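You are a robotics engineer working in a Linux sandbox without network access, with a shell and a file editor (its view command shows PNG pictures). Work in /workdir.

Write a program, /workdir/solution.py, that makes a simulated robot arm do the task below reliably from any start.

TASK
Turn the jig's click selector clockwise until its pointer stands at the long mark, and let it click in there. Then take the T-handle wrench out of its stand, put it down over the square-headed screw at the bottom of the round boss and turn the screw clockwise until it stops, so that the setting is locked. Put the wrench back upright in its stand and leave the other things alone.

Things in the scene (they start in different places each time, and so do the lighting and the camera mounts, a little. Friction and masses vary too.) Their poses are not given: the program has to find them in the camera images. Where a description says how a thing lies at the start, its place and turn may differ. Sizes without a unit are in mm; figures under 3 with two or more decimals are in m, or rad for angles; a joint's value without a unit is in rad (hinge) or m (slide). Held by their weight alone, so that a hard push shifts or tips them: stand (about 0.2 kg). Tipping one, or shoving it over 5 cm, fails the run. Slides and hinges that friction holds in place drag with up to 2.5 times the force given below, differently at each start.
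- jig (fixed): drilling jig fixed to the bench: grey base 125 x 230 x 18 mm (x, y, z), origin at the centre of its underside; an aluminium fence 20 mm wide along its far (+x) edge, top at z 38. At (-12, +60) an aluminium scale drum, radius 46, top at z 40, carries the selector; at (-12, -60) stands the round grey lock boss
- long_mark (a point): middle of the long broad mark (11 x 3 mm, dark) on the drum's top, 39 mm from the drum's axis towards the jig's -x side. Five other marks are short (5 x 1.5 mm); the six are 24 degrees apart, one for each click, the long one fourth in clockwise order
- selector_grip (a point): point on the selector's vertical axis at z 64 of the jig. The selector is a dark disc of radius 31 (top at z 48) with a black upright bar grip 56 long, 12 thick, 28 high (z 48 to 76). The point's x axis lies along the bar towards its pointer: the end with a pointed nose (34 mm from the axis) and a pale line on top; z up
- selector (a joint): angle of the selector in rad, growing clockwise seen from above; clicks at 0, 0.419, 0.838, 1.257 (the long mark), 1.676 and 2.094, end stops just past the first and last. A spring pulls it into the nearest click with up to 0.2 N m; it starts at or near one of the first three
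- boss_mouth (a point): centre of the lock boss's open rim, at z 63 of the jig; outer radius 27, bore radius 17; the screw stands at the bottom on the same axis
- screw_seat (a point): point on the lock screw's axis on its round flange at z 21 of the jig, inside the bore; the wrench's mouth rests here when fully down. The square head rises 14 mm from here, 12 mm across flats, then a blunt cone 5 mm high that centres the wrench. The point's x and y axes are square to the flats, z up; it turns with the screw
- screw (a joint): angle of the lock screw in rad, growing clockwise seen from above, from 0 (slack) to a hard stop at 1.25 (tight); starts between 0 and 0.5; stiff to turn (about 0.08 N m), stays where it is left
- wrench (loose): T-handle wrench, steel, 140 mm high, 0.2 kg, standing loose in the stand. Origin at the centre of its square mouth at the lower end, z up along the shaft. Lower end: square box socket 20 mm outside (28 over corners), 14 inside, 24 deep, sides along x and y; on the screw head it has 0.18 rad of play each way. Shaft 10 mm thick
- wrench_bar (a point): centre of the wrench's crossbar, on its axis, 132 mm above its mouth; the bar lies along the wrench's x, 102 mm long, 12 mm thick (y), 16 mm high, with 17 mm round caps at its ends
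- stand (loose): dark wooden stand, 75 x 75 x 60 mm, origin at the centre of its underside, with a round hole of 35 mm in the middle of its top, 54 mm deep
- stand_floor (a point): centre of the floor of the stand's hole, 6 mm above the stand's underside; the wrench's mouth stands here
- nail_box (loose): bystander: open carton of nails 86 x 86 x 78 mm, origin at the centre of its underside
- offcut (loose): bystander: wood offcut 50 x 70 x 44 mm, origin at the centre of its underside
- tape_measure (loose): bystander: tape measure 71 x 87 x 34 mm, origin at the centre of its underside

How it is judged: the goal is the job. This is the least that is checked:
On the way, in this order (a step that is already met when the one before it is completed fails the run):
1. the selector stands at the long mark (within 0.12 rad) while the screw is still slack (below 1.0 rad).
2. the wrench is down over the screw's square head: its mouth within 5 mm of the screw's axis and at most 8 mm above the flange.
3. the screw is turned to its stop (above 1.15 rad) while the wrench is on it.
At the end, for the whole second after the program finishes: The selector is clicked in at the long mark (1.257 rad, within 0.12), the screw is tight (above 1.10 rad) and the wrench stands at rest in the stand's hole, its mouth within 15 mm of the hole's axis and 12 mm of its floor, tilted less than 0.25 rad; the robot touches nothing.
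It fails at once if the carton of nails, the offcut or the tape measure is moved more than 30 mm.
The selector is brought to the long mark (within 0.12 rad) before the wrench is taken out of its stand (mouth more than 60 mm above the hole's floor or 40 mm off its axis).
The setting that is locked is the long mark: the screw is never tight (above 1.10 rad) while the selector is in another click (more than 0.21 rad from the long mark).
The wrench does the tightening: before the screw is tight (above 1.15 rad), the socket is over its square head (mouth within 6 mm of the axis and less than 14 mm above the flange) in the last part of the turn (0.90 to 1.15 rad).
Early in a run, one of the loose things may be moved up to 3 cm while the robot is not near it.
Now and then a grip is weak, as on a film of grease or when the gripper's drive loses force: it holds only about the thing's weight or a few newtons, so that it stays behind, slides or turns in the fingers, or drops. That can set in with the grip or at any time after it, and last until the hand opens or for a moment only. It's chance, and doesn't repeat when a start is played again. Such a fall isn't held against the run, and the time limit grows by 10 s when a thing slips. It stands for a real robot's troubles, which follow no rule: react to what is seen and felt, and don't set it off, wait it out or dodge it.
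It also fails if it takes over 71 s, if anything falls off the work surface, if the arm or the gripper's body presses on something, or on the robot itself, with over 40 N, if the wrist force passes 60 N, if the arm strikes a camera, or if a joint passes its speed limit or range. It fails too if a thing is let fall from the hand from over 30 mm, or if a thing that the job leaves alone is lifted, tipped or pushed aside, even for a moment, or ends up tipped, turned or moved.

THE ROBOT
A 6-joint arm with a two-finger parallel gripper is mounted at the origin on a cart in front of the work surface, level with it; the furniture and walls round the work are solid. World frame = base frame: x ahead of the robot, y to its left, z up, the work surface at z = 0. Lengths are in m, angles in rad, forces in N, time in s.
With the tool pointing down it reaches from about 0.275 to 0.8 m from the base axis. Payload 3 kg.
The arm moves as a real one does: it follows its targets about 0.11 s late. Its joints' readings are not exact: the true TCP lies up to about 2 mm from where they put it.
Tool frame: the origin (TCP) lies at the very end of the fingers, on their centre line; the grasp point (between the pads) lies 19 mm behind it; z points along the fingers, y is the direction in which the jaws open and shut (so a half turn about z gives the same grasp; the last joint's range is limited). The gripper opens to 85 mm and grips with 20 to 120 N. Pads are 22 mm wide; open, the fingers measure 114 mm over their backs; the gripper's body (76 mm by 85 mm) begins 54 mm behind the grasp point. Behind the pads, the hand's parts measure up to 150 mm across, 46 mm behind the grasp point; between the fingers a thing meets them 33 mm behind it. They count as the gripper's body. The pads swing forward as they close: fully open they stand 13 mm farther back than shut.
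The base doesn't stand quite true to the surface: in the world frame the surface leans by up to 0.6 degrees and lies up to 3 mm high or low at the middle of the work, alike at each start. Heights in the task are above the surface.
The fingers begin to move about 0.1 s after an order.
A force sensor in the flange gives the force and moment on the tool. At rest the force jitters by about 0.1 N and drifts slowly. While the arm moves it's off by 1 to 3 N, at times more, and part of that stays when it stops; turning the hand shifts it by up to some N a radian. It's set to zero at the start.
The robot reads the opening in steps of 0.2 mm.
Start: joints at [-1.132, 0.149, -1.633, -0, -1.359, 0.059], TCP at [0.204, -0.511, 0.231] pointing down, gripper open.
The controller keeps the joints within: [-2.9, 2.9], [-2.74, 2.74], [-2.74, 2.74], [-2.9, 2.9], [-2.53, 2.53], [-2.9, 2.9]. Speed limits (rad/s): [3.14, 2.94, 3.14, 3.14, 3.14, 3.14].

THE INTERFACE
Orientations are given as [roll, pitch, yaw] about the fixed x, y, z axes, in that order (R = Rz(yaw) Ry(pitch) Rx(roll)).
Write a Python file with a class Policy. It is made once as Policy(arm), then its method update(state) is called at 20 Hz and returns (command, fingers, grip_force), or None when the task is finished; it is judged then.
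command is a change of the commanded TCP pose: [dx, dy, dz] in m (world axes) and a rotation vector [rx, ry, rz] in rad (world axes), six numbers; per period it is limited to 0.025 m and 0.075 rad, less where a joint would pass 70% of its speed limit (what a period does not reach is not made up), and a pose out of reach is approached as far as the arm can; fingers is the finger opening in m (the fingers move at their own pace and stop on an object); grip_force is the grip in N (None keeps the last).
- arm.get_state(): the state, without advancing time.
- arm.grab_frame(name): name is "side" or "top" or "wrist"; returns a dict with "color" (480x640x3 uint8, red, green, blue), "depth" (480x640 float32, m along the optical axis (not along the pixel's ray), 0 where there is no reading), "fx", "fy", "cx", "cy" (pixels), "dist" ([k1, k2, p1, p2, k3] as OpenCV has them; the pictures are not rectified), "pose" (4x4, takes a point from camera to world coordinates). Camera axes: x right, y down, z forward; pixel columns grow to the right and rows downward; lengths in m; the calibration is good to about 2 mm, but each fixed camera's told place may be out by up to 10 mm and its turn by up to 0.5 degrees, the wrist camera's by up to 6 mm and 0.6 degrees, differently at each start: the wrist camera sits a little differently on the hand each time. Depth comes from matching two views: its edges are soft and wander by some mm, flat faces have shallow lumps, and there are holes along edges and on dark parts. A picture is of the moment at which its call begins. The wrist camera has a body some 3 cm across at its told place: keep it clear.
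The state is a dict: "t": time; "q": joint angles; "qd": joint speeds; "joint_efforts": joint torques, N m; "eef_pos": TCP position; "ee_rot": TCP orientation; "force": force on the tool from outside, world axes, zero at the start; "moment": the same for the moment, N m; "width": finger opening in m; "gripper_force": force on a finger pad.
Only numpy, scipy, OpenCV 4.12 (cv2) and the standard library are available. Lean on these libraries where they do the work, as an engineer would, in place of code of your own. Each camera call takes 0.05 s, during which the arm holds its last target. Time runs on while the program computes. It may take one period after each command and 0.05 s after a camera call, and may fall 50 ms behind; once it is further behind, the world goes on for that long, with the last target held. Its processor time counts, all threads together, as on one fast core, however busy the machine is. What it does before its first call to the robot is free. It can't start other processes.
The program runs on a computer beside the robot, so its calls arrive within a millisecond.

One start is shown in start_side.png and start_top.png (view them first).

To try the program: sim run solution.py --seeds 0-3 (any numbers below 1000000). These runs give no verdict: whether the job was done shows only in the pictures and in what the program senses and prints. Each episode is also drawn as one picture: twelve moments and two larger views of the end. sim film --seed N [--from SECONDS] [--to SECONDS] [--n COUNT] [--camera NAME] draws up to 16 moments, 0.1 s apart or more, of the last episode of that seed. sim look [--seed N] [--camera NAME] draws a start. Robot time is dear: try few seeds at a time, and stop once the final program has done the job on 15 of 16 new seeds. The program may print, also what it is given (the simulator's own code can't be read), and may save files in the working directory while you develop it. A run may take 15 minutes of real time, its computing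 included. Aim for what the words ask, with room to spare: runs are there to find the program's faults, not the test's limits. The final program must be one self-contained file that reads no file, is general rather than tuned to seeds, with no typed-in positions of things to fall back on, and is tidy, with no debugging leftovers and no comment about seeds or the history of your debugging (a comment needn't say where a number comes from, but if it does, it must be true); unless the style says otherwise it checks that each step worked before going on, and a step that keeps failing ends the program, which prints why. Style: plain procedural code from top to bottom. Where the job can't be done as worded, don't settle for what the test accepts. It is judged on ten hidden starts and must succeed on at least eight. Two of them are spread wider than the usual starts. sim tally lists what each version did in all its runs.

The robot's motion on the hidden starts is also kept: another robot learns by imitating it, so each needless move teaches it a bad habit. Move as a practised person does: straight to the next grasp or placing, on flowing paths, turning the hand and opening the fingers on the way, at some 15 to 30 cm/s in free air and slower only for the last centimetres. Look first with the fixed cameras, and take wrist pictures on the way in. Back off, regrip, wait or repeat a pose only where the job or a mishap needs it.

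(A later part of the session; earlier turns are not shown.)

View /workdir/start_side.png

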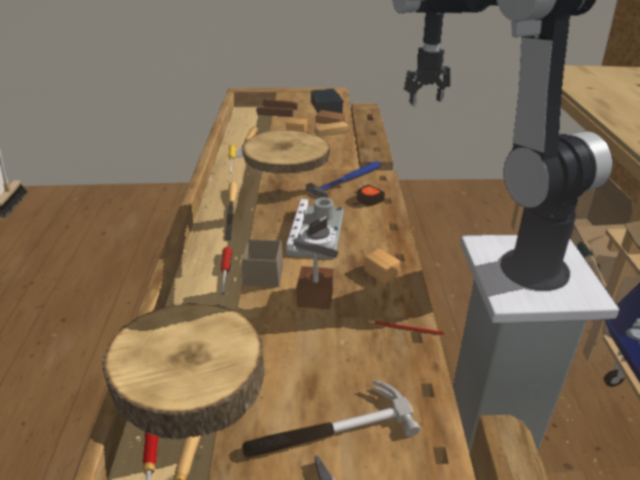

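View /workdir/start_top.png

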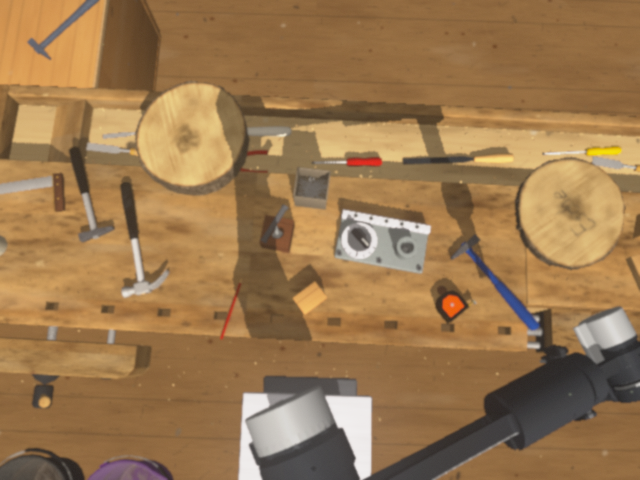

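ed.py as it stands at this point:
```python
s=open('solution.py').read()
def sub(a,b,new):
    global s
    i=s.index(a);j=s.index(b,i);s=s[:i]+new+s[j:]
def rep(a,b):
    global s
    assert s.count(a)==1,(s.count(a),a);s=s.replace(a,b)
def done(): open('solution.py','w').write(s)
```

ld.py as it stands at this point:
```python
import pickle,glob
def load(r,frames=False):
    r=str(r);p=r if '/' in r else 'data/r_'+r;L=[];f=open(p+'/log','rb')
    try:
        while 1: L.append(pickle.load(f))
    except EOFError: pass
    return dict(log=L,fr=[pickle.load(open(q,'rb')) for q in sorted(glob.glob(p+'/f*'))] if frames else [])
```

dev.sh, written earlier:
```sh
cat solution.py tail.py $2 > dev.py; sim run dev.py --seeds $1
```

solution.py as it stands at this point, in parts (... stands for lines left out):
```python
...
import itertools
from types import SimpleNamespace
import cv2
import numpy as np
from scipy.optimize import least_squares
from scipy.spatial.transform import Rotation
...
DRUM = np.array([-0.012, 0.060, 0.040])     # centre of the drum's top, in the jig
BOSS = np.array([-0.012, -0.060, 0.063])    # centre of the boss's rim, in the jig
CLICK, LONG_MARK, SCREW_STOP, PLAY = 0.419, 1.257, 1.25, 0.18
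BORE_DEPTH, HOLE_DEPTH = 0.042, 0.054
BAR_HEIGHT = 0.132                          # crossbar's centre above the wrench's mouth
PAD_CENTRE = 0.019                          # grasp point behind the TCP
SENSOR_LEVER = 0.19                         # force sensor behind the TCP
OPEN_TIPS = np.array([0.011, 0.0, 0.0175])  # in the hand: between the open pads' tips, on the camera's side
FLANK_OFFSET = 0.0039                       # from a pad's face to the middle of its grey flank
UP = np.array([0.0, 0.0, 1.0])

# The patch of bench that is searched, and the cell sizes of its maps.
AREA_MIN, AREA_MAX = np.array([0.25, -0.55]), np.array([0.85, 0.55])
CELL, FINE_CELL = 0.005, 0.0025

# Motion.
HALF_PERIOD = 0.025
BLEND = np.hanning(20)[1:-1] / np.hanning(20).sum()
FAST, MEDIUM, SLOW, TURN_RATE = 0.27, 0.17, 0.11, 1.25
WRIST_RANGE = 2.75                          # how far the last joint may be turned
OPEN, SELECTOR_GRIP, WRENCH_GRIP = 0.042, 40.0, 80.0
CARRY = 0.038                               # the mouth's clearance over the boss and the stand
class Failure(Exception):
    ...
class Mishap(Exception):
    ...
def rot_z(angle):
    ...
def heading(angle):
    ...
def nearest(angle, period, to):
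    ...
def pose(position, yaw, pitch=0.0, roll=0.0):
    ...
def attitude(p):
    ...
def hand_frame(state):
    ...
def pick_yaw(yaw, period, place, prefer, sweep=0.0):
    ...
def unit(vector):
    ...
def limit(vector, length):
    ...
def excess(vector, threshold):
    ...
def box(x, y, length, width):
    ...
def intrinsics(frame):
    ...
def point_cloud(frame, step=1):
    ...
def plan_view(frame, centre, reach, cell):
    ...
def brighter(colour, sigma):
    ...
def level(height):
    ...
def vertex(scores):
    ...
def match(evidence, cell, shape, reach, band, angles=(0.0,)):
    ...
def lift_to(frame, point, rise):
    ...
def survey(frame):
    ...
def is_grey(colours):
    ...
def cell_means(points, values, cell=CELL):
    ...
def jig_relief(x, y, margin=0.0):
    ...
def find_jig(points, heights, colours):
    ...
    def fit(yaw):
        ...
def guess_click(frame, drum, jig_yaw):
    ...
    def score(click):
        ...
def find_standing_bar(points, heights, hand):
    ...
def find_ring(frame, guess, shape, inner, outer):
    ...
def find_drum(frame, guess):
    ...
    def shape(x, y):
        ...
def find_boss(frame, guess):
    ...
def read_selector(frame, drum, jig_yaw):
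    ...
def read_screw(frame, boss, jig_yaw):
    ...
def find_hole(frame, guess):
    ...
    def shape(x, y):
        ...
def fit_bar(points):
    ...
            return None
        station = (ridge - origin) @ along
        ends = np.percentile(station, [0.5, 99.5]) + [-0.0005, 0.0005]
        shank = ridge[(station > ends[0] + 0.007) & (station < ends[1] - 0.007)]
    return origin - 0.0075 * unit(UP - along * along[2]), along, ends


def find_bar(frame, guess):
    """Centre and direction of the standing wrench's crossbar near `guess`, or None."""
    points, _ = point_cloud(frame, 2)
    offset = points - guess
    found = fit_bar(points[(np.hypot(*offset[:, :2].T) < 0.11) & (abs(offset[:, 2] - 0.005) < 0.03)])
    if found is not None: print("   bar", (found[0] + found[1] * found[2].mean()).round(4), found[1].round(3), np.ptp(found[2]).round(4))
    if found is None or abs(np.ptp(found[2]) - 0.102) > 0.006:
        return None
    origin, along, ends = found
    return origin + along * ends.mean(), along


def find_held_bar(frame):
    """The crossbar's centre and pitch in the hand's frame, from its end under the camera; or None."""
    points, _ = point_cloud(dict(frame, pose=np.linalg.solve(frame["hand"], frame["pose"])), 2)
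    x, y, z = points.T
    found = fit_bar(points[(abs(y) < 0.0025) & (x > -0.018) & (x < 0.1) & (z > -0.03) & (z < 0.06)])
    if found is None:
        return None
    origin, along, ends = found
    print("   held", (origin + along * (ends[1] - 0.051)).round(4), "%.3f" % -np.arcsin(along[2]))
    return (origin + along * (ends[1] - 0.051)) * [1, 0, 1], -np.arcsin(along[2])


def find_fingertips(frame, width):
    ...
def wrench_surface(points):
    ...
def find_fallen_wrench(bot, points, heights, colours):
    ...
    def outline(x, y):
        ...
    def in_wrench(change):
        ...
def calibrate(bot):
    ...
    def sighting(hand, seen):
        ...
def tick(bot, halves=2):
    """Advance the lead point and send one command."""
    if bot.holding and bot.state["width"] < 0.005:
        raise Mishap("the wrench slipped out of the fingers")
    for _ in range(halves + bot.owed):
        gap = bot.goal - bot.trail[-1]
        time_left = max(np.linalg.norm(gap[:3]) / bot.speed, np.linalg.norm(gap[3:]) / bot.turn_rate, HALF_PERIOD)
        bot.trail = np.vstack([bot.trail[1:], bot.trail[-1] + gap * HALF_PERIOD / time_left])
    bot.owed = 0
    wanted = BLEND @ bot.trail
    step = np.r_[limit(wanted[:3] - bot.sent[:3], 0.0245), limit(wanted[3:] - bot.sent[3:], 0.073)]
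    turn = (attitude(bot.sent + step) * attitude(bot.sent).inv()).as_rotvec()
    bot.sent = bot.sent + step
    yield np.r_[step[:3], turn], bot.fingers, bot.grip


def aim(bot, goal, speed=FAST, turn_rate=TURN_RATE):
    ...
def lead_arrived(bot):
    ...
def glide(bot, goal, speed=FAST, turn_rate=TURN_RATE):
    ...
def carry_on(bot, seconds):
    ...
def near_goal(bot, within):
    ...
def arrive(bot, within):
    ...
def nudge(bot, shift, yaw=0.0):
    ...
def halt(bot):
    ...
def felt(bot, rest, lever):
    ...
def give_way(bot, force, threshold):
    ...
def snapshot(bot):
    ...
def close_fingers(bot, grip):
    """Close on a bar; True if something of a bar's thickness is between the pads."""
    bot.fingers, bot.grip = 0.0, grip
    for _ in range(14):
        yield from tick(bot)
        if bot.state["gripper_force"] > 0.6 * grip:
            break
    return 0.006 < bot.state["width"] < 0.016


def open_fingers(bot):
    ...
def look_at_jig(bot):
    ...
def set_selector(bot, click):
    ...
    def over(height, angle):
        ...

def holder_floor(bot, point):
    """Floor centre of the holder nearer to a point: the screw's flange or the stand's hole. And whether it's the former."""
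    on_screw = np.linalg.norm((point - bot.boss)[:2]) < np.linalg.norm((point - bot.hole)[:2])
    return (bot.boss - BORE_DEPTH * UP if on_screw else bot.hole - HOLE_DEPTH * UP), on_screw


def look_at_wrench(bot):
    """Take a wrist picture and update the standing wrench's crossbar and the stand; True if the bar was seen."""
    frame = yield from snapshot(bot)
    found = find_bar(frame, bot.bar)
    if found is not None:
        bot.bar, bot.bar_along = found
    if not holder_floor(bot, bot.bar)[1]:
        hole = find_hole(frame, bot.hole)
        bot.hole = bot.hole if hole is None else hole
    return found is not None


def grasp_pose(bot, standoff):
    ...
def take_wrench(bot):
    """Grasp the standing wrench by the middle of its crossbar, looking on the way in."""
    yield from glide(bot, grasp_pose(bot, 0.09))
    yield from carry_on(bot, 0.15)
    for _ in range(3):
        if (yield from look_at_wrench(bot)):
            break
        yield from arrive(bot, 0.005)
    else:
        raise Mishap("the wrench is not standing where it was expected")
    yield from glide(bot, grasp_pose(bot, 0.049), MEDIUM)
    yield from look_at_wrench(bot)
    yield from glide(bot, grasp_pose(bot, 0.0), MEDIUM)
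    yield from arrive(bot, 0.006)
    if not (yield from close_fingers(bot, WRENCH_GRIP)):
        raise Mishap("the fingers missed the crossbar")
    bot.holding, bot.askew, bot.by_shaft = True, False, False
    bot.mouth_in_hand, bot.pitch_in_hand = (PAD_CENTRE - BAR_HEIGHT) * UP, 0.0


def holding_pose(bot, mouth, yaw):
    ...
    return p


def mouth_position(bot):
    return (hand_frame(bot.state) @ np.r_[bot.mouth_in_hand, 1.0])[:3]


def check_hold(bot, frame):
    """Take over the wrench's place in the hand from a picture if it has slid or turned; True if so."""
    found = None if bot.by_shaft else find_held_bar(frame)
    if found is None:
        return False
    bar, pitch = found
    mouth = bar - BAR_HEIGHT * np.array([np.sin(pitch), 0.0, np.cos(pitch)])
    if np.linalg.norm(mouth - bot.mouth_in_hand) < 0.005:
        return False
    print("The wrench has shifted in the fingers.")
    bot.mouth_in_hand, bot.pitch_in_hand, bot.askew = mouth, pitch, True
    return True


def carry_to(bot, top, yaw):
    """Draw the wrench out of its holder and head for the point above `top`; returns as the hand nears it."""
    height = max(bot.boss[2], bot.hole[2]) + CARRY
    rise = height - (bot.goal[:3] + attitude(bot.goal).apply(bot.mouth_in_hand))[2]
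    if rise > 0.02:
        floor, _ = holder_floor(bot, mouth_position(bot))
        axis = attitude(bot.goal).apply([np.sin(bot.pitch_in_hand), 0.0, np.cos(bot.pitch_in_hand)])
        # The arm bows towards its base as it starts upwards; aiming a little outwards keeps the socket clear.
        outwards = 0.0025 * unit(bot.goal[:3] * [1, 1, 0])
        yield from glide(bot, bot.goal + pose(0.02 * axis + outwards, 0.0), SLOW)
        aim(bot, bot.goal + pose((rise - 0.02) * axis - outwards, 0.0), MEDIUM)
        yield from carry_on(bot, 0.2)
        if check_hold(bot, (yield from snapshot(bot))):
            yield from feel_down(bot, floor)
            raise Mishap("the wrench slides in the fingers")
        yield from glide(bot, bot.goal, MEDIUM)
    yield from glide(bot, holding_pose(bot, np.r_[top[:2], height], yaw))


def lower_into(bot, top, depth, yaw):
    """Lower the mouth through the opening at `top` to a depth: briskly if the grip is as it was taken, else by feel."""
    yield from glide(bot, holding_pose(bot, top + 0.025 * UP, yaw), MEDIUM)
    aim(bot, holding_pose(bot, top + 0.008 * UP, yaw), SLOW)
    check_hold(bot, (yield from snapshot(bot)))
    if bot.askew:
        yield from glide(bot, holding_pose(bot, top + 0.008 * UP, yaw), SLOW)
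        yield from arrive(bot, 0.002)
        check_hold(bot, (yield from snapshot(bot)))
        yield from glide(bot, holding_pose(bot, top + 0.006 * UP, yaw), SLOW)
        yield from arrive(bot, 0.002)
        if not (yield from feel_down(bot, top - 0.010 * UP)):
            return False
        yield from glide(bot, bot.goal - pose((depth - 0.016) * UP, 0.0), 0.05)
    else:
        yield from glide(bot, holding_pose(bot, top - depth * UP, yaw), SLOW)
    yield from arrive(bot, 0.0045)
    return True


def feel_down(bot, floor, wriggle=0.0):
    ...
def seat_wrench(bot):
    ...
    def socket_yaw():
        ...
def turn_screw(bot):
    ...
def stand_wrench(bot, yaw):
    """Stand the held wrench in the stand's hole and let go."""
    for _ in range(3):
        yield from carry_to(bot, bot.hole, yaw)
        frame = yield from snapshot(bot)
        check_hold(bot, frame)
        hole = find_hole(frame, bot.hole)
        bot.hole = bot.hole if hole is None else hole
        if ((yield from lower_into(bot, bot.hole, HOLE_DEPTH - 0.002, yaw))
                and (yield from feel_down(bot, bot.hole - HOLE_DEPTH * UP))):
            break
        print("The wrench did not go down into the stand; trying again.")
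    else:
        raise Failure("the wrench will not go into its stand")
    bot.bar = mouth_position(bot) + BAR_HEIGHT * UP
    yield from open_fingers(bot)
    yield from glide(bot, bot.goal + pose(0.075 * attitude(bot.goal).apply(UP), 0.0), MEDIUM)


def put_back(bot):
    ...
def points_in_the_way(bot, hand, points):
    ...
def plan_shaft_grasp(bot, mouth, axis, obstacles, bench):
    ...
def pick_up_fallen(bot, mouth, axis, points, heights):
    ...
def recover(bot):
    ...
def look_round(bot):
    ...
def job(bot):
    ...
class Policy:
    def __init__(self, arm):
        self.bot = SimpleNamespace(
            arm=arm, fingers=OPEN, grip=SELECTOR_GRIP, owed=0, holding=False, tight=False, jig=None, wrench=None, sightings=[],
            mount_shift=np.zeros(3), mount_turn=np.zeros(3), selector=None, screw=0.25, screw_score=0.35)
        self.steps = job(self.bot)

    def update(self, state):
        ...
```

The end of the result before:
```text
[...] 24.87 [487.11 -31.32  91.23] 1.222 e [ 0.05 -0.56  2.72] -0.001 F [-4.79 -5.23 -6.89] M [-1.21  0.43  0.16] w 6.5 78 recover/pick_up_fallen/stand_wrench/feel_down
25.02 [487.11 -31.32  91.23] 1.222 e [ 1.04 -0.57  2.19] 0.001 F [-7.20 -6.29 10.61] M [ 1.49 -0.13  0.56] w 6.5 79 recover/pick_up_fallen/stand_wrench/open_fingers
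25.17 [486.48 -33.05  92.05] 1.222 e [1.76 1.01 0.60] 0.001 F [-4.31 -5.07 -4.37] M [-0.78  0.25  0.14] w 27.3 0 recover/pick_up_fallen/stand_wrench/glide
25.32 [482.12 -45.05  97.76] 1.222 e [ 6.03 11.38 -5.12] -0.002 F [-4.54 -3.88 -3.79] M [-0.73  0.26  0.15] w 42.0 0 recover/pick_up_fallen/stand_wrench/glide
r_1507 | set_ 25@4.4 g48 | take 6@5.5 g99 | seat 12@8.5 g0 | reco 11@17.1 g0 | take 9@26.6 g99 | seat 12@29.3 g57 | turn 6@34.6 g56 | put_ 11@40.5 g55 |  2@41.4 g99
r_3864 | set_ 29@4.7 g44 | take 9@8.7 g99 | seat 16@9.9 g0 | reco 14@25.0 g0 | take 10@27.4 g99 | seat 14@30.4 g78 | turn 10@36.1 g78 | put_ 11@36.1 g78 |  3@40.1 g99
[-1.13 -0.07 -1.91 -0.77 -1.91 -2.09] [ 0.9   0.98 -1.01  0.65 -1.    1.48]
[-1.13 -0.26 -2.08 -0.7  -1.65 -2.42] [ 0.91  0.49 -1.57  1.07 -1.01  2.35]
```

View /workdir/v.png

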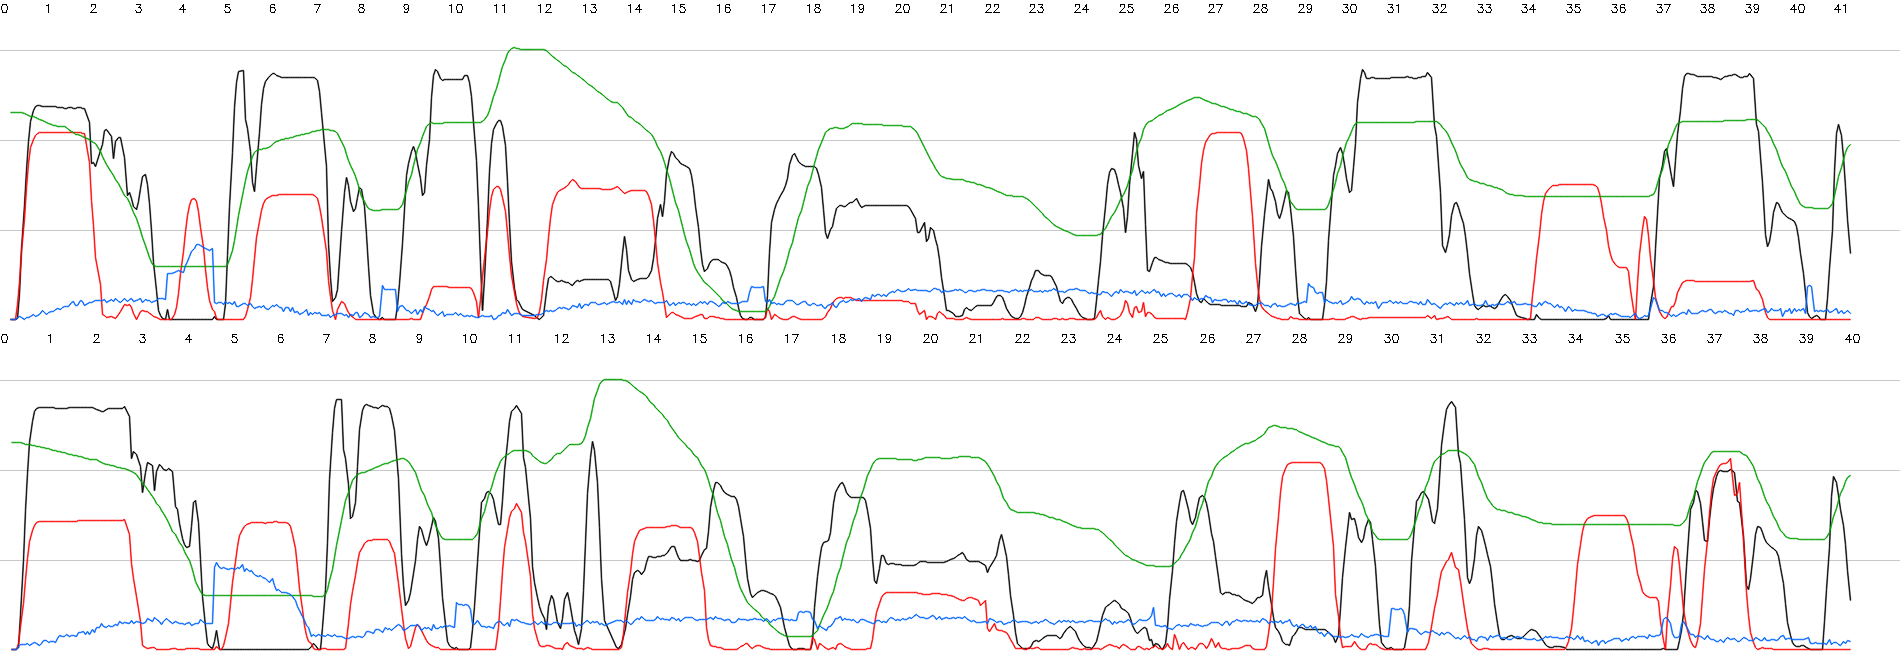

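```bash
cd /workdir; cat > e8.py <<'E'
from ed import *
rep('bot.state["width"] < 0.005:','bot.state["width"] < 0.003:')
rep('return 0.006 < bot.state["width"]','return 0.004 < bot.state["width"]')
sub("def find_bar(","def find_held_bar",'''def find_bar(frame, guess):
    """Centre and direction of the standing wrench's crossbar near `guess`, or None."""
    points, _ = point_cloud(frame, 2)
    offset = points - guess
    below_hand = (points - frame["hand"][:3, 3]) @ frame["hand"][:3, 2] < -0.004
    found = fit_bar(points[below_hand & (np.hypot(*offset[:, :2].T) < 0.11) & (abs(offset[:, 2] - 0.012) < 0.04)])
    if found is not None: print("   bar", (found[0] + found[1] * found[2].mean()).round(4), found[1].round(3), np.ptp(found[2]).round(4))
    if found is None or not 0.05 < np.ptp(found[2]) < 0.11:
        return None
    origin, along, ends = found
    if np.ptp(ends) > 0.097:
        return origin + along * ends.mean(), along
    # A finger hides one end, so the end on the camera's side has to tell.
    return origin + along * (ends[1] - 0.051 if along @ frame["hand"][:3, 0] > 0 else ends[0] + 0.051), along


''')
sub("    if not holder_floor(bot, bot.bar)[1]:\n        hole","    return found is not None",'''        if not bot.hole_seen:
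            bot.hole = bot.bar - (BAR_HEIGHT - HOLE_DEPTH) * UP
    if not holder_floor(bot, bot.bar)[1]:
        update_stand(bot, frame)
''')
import ed
ed.s=ed.s.replace('''        hole = find_hole(frame, bot.hole)
        bot.hole = bot.hole if hole is None else hole
''','''        update_stand(bot, frame)
''')
rep("def look_at_wrench(",'''def update_stand(bot, frame):
    hole = find_hole(frame, bot.hole)
    if hole is not None:
        bot.hole, bot.hole_seen = hole, True


def look_at_wrench(''')
rep("tight=False,","tight=False, hole_seen=False,")
rep("    bot.mouth_in_hand, bot.pitch_in_hand = (PAD_CENTRE - BAR_HEIGHT) * UP, 0.0","    bot.mouth_in_hand, bot.pitch_in_hand = MOUTH_IN_HAND, 0.0")
rep("UP = np.array([0.0, 0.0, 1.0])\n","UP = np.array([0.0, 0.0, 1.0])\nMOUTH_IN_HAND = (PAD_CENTRE - BAR_HEIGHT) * UP\n")
sub("def check_hold(","def lower_into",'''def check_hold(bot, frame):
    """Update the wrench's place in the hand from a picture; True if it has just been found to have slipped."""
    found = None if bot.by_shaft else find_held_bar(frame)
    if found is None:
        return False
    bar, pitch = found
    mouth = bar - BAR_HEIGHT * np.array([np.sin(pitch), 0.0, np.cos(pitch)])
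    slipped = not bot.askew and np.linalg.norm(mouth - MOUTH_IN_HAND) > 0.005
    if slipped:
        print("The wrench has slipped in the fingers.")
        bot.askew = True
    bot.mouth_in_hand, bot.pitch_in_hand = (mouth, pitch) if bot.askew else (mouth[2] * UP, 0.0)
    return slipped


def set_down_again(bot, floor):
    """Break off a lift and lower the wrench back to where it stood."""
    halt(bot)
    yield from arrive(bot, 0.003)
    check_hold(bot, (yield from snapshot(bot)))
    drop = mouth_position(bot)[2] - floor[2] - 0.02
    if drop > 0:
        yield from glide(bot, bot.goal - pose(drop * UP, 0.0), 0.06)
        yield from arrive(bot, 0.004)
    yield from feel_down(bot, floor)


def carry_to(bot, top, yaw):
    """Draw the wrench out of its holder and head for the point above `top`; returns as the hand nears it."""
    height = max(bot.boss[2], bot.hole[2]) + CARRY
    rise = height - (bot.goal[:3] + attitude(bot.goal).apply(bot.mouth_in_hand))[2]
    if rise > 0.02:
        floor, _ = holder_floor(bot, mouth_position(bot))
        axis = attitude(bot.goal).apply([np.sin(bot.pitch_in_hand), 0.0, np.cos(bot.pitch_in_hand)])
        # The arm bows towards its base as it starts upwards; aiming a little outwards keeps the socket clear.
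        outwards = 0.0025 * unit(bot.goal[:3] * [1, 1, 0])
        yield from glide(bot, bot.goal + pose(0.02 * axis + outwards, 0.0), SLOW)
        yield from glide(bot, bot.goal + pose((rise - 0.03) * axis - outwards, 0.0), MEDIUM)
        aim(bot, bot.goal + pose(0.01 * axis, 0.0), MEDIUM)
        if check_hold(bot, (yield from snapshot(bot))):
            yield from set_down_again(bot, floor)
            raise Mishap("the grip is too weak to carry it")
    yield from glide(bot, holding_pose(bot, np.r_[top[:2], height], yaw))


''')
done()
E
python3 e8.py; cat > rock.py <<'E'
_job=job
def job(bot):
    yield from _job(bot)
    for i in range(16):
        f=yield from snapshot(bot); find_bar(f,bot.bar)
E
sh dev.sh 6,10 rock.py | grep -vE "ring|drawn|screw 0|selector 0|calib|held"
```

```text
seed 6: ran (21.15 s, 0.1 s of it while the program computed)
  peaks (forces smoothed over 0.04 s; joint_speed as a share of its limit): {'wrist_N': 23.06, 'joint_speed': 0.3}
  printed:
    /workdir/data/r_3952
     0.00    click 0.838
     7.10    bar [ 0.5267 -0.1821  0.1397] [ 0.044 -0.999 -0.012] 0.1
     7.10    hole score 0.69 yaw 1.359 [ 0.5256 -0.1814  0.0611]
     7.45    bar [ 0.5269 -0.182   0.1398] [ 0.032 -0.999 -0.009] 0.1011
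     7.45    hole score 0.70 yaw 1.360 [ 0.5257 -0.1823  0.0613]
    12.25    down [ 0.0002 -0.0003  0.0012] [-0.  -0.   0.6] caught 0
    14.25    stop at 1.508354258198623
    15.65    hole score 0.89 yaw 1.368 [ 0.5253 -0.1813  0.0609]
    17.20    down [ 0.0004 -0.0008  0.0016] [-0.2 -0.   3.8] caught 0
    18.20    bar [ 0.5263 -0.1832  0.1398] [ 0.003 -1.    -0.007] 0.1011
    18.20    hole score 0.70 yaw 1.367 [ 0.5258 -0.1825  0.0614]
    18.20 Done: selector at the long mark, screw tight, wrench in its stand.
    18.30    bar [ 0.5261 -0.1837  0.14  ] [ 0.012 -1.    -0.016] 0.1006
    18.40    bar [ 0.5259 -0.1843  0.1398] [ 0.023 -1.    -0.005] 0.101
    18.50    bar [ 0.5262 -0.183   0.1398] [0.001 1.    0.003] 0.1014
    18.60    bar [ 0.5261 -0.1844  0.1399] [ 0.    -1.    -0.012] 0.1009
    18.70    bar [ 0.5262 -0.1836  0.14  ] [0.003 1.    0.007] 0.1004
    18.80    bar [ 0.5259 -0.1835  0.1399] [ 0.013 -1.    -0.002] 0.1005
    18.90    bar [ 0.5262 -0.1846  0.1398] [0.002 1.    0.015] 0.0998
    19.00    bar [ 0.5264 -0.1841  0.14  ] [ 0.008 -1.    -0.01 ] 0.1008
    19.10    bar [ 0.526  -0.1838  0.1399] [ 0.011 -1.    -0.009] 0.1005
    19.20    bar [ 0.526  -0.1833  0.1399] [ 0.002 -1.    -0.01 ] 0.1006
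    19.30    bar [ 0.5266 -0.1836  0.14  ] [ 0.013 -1.    -0.011] 0.1002
    19.40    bar [ 0.5264 -0.1839  0.14  ] [ 0.014 -1.    -0.015] 0.1007
    19.50    bar [ 0.5263 -0.1839  0.1399] [ 0.014 -1.    -0.002] 0.1006
    19.60    bar [ 0.5264 -0.184   0.1399] [ 0.012 -1.    -0.01 ] 0.1004
    19.70    bar [ 0.5263 -0.1833  0.1399] [ 0.012 -1.    -0.   ] 0.1011
    19.80    bar [ 0.5261 -0.1836  0.1399] [ 0.005 -1.    -0.002] 0.1013
seed 10: ran (22.26 s, 0.11 s of it while the program computed)
  peaks (forces smoothed over 0.04 s; joint_speed as a share of its limit): {'wrist_N': 20.51, 'joint_speed': 0.44}
  printed:
    /workdir/data/r_3636
     0.00    click 0.838
     7.46    bar [ 0.4598 -0.2523  0.1407] [ 1.     0.003 -0.011] 0.0903
     7.46    hole score 0.71 yaw 0.420 [ 0.4538 -0.2516  0.0624]
     7.81    bar [ 0.4542 -0.2528  0.1409] [ 1.    -0.012 -0.002] 0.1009
     7.81    hole score 0.69 yaw 0.423 [ 0.4536 -0.2517  0.0624]
    12.76    down [ 0.0008 -0.0002  0.0011] [ 0.  -0.2  1.4] caught 1
    14.96    stop at 1.5651075362641753
    16.71    hole score 0.89 yaw 0.408 [ 0.4526 -0.2518  0.0622]
    18.31    down [ 0.0004 -0.0004  0.0013] [-0.  -0.1  3.9] caught 0
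    19.31    bar [ 0.4539 -0.2522  0.1412] [ 0.263 -0.965 -0.006] 0.0996
    19.31    hole score 0.68 yaw 0.418 [ 0.453  -0.2524  0.0625]
    19.31 Done: selector at the long mark, screw tight, wrench in its stand.
    19.41    bar [ 0.4546 -0.2523  0.1408] [ 0.272 -0.962 -0.015] 0.0999
    19.51    bar [ 0.4541 -0.2518  0.1409] [ 0.284 -0.959 -0.007] 0.1006
    19.61    bar [ 0.4541 -0.252   0.141 ] [ 0.26  -0.965 -0.015] 0.1012
    19.71    bar [ 0.4547 -0.2517  0.1409] [ 0.272 -0.962 -0.008] 0.1007
    19.81    bar [ 0.454  -0.2521  0.1409] [ 0.278 -0.961 -0.   ] 0.1007
    19.91    bar [ 0.4538 -0.252   0.1409] [ 0.276 -0.961 -0.002] 0.0998
    20.01    bar [ 0.455  -0.2518  0.1409] [ 0.26  -0.966 -0.014] 0.1004
    20.11    bar [ 0.4543 -0.252   0.1408] [ 0.286 -0.958 -0.006] 0.1001
    20.21    bar [ 0.4543 -0.252   0.1409] [ 0.261 -0.965 -0.006] 0.101
    20.31    bar [ 0.4545 -0.2521  0.1409] [ 0.283 -0.959 -0.011] 0.1004
    20.41    bar [ 0.4552 -0.2521  0.1408] [ 0.265 -0.964 -0.007] 0.1003
    20.51    bar [ 0.4544 -0.252   0.1408] [ 0.263 -0.965 -0.005] 0.1008
    20.61    bar [ 0.4548 -0.2522  0.1408] [ 0.274 -0.962 -0.005] 0.1002
    20.71    bar [ 0.4543 -0.2519  0.1409] [ 0.267 -0.964 -0.013] 0.1002
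    20.81    bar [ 0.4544 -0.2519  0.141 ] [ 0.259 -0.966 -0.004] 0.1
    20.91    bar [ 0.4539 -0.2516  0.1411] [ 0.275 -0.961 -0.002] 0.1008
2 run
```

```bash
cd /workdir; python3 - <<'E'
from ld import *;import numpy as np,cv2
for r in (3952,3636):
    F=load(r,1)['fr'][-13:];g=[np.float32(f['color'].mean(2)) for f in F];o=[]
    for im in g:
        W=np.eye(2,3,dtype=np.float32);_,W=cv2.findTransformECC(g[-1][140:230,250:345],im[140:230,250:345],W,cv2.MOTION_TRANSLATION);o.append(W[:,2])
    print(np.round(o,2).T)
E
cat drop.py > i1.py; cat >> i1.py <<'E'
DUR,WID=.05,.016
def TRIGGER(b,n,st): return 'seat_wrench' in n and np.linalg.norm((st['eef_pos']-b.hole)[:2])>.05
E
cat drop.py > i2.py; cat >> i2.py <<'E'
def TRIGGER(b,n,st): return 'lower_into' in n and st['eef_pos'][2]<b.boss[2]+.125
E
cat drop.py > i3.py; cat >> i3.py <<'E'
def TRIGGER(b,n,st): return 'put_back' in n and 'lower_into' in n and st['eef_pos'][2]<b.hole[2]+.138
E
cat drop.py > i4.py; cat >> i4.py <<'E'
DUR,WID=.6,.022
def TRIGGER(b,n,st): return 'set_selector' in n and st['gripper_force']>30
E
cat drop.py > i5.py; cat >> i5.py <<'E'
DUR,WID=.6,.018
def TRIGGER(b,n,st): return 'turn_screw' in n and b.screw>.7
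E
for i in 1 2 3 4 5; do sh dev.sh 1$i i$i.py | grep -vE "ring|drawn|screw 0|calib|hole s"; done
```

```text
[[-2.63 -1.36 -0.45 -0.61 -0.62 -0.44 -0.08  0.    0.05  0.07  0.05  0.03
   0.  ]
 [ 0.7   0.17  0.19 -0.13 -0.12  0.05  0.08  0.05 -0.   -0.01 -0.   -0.02
  -0.  ]]
[[-1.27 -0.35 -0.28 -0.8  -0.15  0.32  0.16 -0.1  -0.2  -0.16 -0.13 -0.05
  -0.  ]
 [-0.36 -0.23 -0.19 -0.13 -0.08 -0.05 -0.03 -0.01  0.01  0.01  0.01  0.01
  -0.  ]]
seed 11: ran (35.78 s, 0.28 s of it while the program computed)
  peaks (forces smoothed over 0.04 s; joint_speed as a share of its limit): {'wrist_N': 19.03, 'joint_speed': 0.41}
  printed:
    /workdir/data/r_4871
     0.00    click 0.419
     3.34    selector 0.88 0.431
     6.49    selector 0.87 1.268
     8.04    bar [ 0.5024 -0.1976  0.1407] [ 0.761 -0.649 -0.019] 0.0985
     8.39    bar [ 0.5022 -0.1983  0.1411] [ 0.748 -0.664 -0.018] 0.1006
    10.04    held [ 0.0004 -0.      0.0181] 0.010
    10.59 INJECT [ 0.51  -0.144  0.222]
    10.84 Taking the wrench anew: the wrench slipped out of the fingers.
    12.04    fallen 0.8597260117530823 [ 0.50363875 -0.09531063] 2.0124958595582356 4130
    12.04    fit [ 0.001 -0.001  0.     0.014  0.001  0.009] 0.9651331719128329 [0.10713768 0.02158958 0.1424366 ]
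    12.04    plan [1061, 1144, 1234, 1056, 1059, 1064, 1099, 1052, 48, 136, 230, 42, 40, 44, 84, 34, 1069, 1144, 1211, 1064, 1067, 1072, 1068, 1060, 56, 138, 208, 50, 48, 52, 53, 42] [ 0.506 -0.099  0.011 -1.12  -0.334  0.   ]
    24.02 The wrench did not go down into the stand; trying again.
    29.27 The wrench did not go down into the stand; trying again.
    34.48 The wrench did not go down into the stand; trying again.
    34.48 Stopped: the wrench will not go into its stand
1 run
seed 12: ran (28.39 s, 0.09 s of it while the program computed)
  peaks (forces smoothed over 0.04 s; joint_speed as a share of its limit): {'wrist_N': 34.25, 'joint_speed': 0.48}
  printed:
    /workdir/data/r_4289
     0.00    click 0.419
     2.64    selector 0.90 0.414
     5.84    selector 0.89 1.264
     7.44    bar [0.5895 0.2129 0.141 ] [0.065 0.998 0.006] 0.1008
     7.79    bar [0.589  0.2137 0.1409] [0.074 0.997 0.012] 0.1014
     9.44    held [0.0005 0.0001 0.0187] -0.007
    11.29    held [0.0004 0.0001 0.0187] -0.008
    11.49    held [0.0005 0.0001 0.0188] -0.004
    11.94 INJECT [ 0.523 -0.261  0.186]
    14.99    down [ 0.0021 -0.0001  0.0038] [-0.3 -0.9  3.4] caught 14
    15.04    held [-0.0001 -0.0005  0.0146] 0.013
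    17.49    stop at 1.5136186035392813
    18.24    held [ 0.0022 -0.0004 -0.0059] -0.001
    18.24 The wrench has slipped in the fingers.
    18.34 Taking the wrench anew: the wrench slipped out of the fingers.
    19.99    bar [ 0.5233 -0.2624  0.1555] [ 0.132  0.991 -0.005] 0.1005
    20.64    bar [ 0.5227 -0.2626  0.1553] [0.128 0.992 0.002] 0.1009
    20.99    bar [ 0.5224 -0.2619  0.1554] [0.116 0.993 0.007] 0.1023
    22.54    held [0.0002 0.0004 0.0186] 0.001
    24.44    held [ 0.0006 -0.0004  0.0187] -0.001
    24.64    held [ 0.0004 -0.0001  0.0187] 0.001
    26.09    down [ 0.0003 -0.0002  0.001 ] [ 0.  -0.1  1.1] caught 0
    27.04    bar [0.5905 0.2111 0.1409] [ 0.778 -0.628 -0.014] 0.1003
    27.04 Done: selector at the long mark, screw tight, wrench in its stand.
1 run
seed 13: stopped at 19.46 s: the force at the wrist passed 60 N (19.46 s, 0.09 s of it while the program computed)
  peaks (forces smoothed over 0.04 s; joint_speed as a share of its limit): {'wrist_N': 61.56, 'joint_speed': 0.5}
  printed:
    /workdir/data/r_5632
     0.00    click 0.419
     2.69    selector 0.87 0.439
     5.84    selector 0.89 1.266
     7.49    bar [0.574  0.2215 0.1422] [0.231 0.973 0.004] 0.1015
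     7.84    bar [0.5735 0.2225 0.1421] [0.238 0.971 0.007] 0.101
     9.49    held [-0.0004 -0.0004  0.0184] -0.007
    11.44    held [-0.0002 -0.      0.0183] -0.007
    11.64    held [-0.0007  0.0003  0.0185] -0.000
    13.64    down [ 0.0002 -0.0003  0.0012] [-0.   0.   0.7] caught 0
    13.69    held [-0.0006 -0.0003  0.0184] -0.007
    15.74    stop at 1.5462459414625702
    16.49    held [-0.0004  0.0003  0.0183] -0.007
    18.39    held [-0.0003  0.0001  0.0184] -0.006
    18.59    held [-0.0003  0.0004  0.0185] -0.013
    18.94 INJECT [0.576 0.221 0.198]
1 run
seed 14: ran (22.49 s, 0.09 s of it while the program computed)
  peaks (forces smoothed over 0.04 s; joint_speed as a share of its limit): {'wrist_N': 21.47, 'joint_speed': 0.35}
  printed:
    /workdir/data/r_3011
     0.00    click 0.838
     2.34    selector 0.89 0.822
     2.64    selector 0.85 0.837
     3.69 INJECT [ 0.534 -0.123  0.061]
     4.99    selector 0.90 0.844
     4.99 The selector is not seen at the long mark; trying again.
     5.49    selector 0.91 0.837
     8.19    selector 0.89 1.242
     9.04    bar [0.5439 0.0309 0.1422] [ 0.999 -0.036 -0.014] 0.0987
     9.39    bar [0.5436 0.0319 0.1421] [ 0.997 -0.074 -0.01 ] 0.0992
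    11.04    held [-0.0005 -0.0003  0.018 ] 0.003
    12.14    held [-0.0007 -0.0001  0.0179] -0.000
    12.29    held [-0.0005  0.0001  0.0178] -0.003
    14.39    down [ 0.0003 -0.0002  0.001 ] [ 0.  -0.   0.4] caught 0
    14.44    held [-0.0006  0.      0.018 ] 0.008
    16.64    stop at 1.505754747462701
    17.39    held [-0.0006  0.0001  0.0177] -0.006
    18.49    held [-0.0007  0.      0.018 ] 0.004
    18.69    held [-0.0007 -0.0001  0.0178] -0.006
    20.14    down [ 0.0003 -0.0002  0.001 ] [-0.   0.   0.8] caught 0
    21.14    bar [0.5432 0.0325 0.142 ] [ 0.375 -0.927 -0.005] 0.0994
    21.14 Done: selector at the long mark, screw tight, wrench in its stand.
1 run
seed 15: ran (24.81 s, 0.11 s of it while the program computed)
  peaks (forces smoothed over 0.04 s; joint_speed as a share of its limit): {'wrist_N': 35.5, 'joint_speed': 0.5}
  printed:
    /workdir/data/r_7012
     0.00    click 0.838
     2.91    selector 0.90 0.868
     3.26    selector 0.89 0.866
     5.86    selector 0.87 1.258
     7.06    bar [ 0.481  -0.1481  0.14  ] [ 0.791 -0.611 -0.033] 0.0987
     7.41    bar [ 0.4806 -0.1484  0.1406] [ 0.79  -0.612 -0.031] 0.1002
     9.06    held [0.0017 0.0005 0.0185] -0.004
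     9.76    held [0.0017 0.0003 0.0185] -0.000
     9.96    held [0.0017 0.0002 0.0186] 0.001
    13.06    down [-0.0032 -0.0029  0.0011] [0.5 0.9 2. ] caught 12
    13.11    held [0.002  0.0002 0.0185] -0.005
    14.56 INJECT [0.475 0.003 0.138]
    14.71 Taking the wrench anew: the wrench does not follow the hand.
    16.71    bar [0.4802 0.0055 0.1563] [ 0.38  -0.924 -0.03 ] 0.1005
    17.01    bar [0.4802 0.0048 0.1564] [ 0.371 -0.928 -0.03 ] 0.1003
    17.36    bar [0.4798 0.0052 0.1562] [ 0.375 -0.927 -0.017] 0.1013
    19.76    stop at 1.473893434465636
    20.51    held [0.0015 0.0001 0.0207] -0.000
    21.16    held [ 0.0015 -0.0001  0.0209] 0.012
    21.36    held [0.0013 0.0003 0.0208] 0.008
    22.46    down [-0.0001 -0.0003  0.0026] [-0.1 -0.1  6.9] caught 0
    23.46    bar [ 0.4845 -0.1473  0.1408] [ 0.254 -0.967 -0.014] 0.1015
    23.46 Done: selector at the long mark, screw tight, wrench in its stand.
1 run
```

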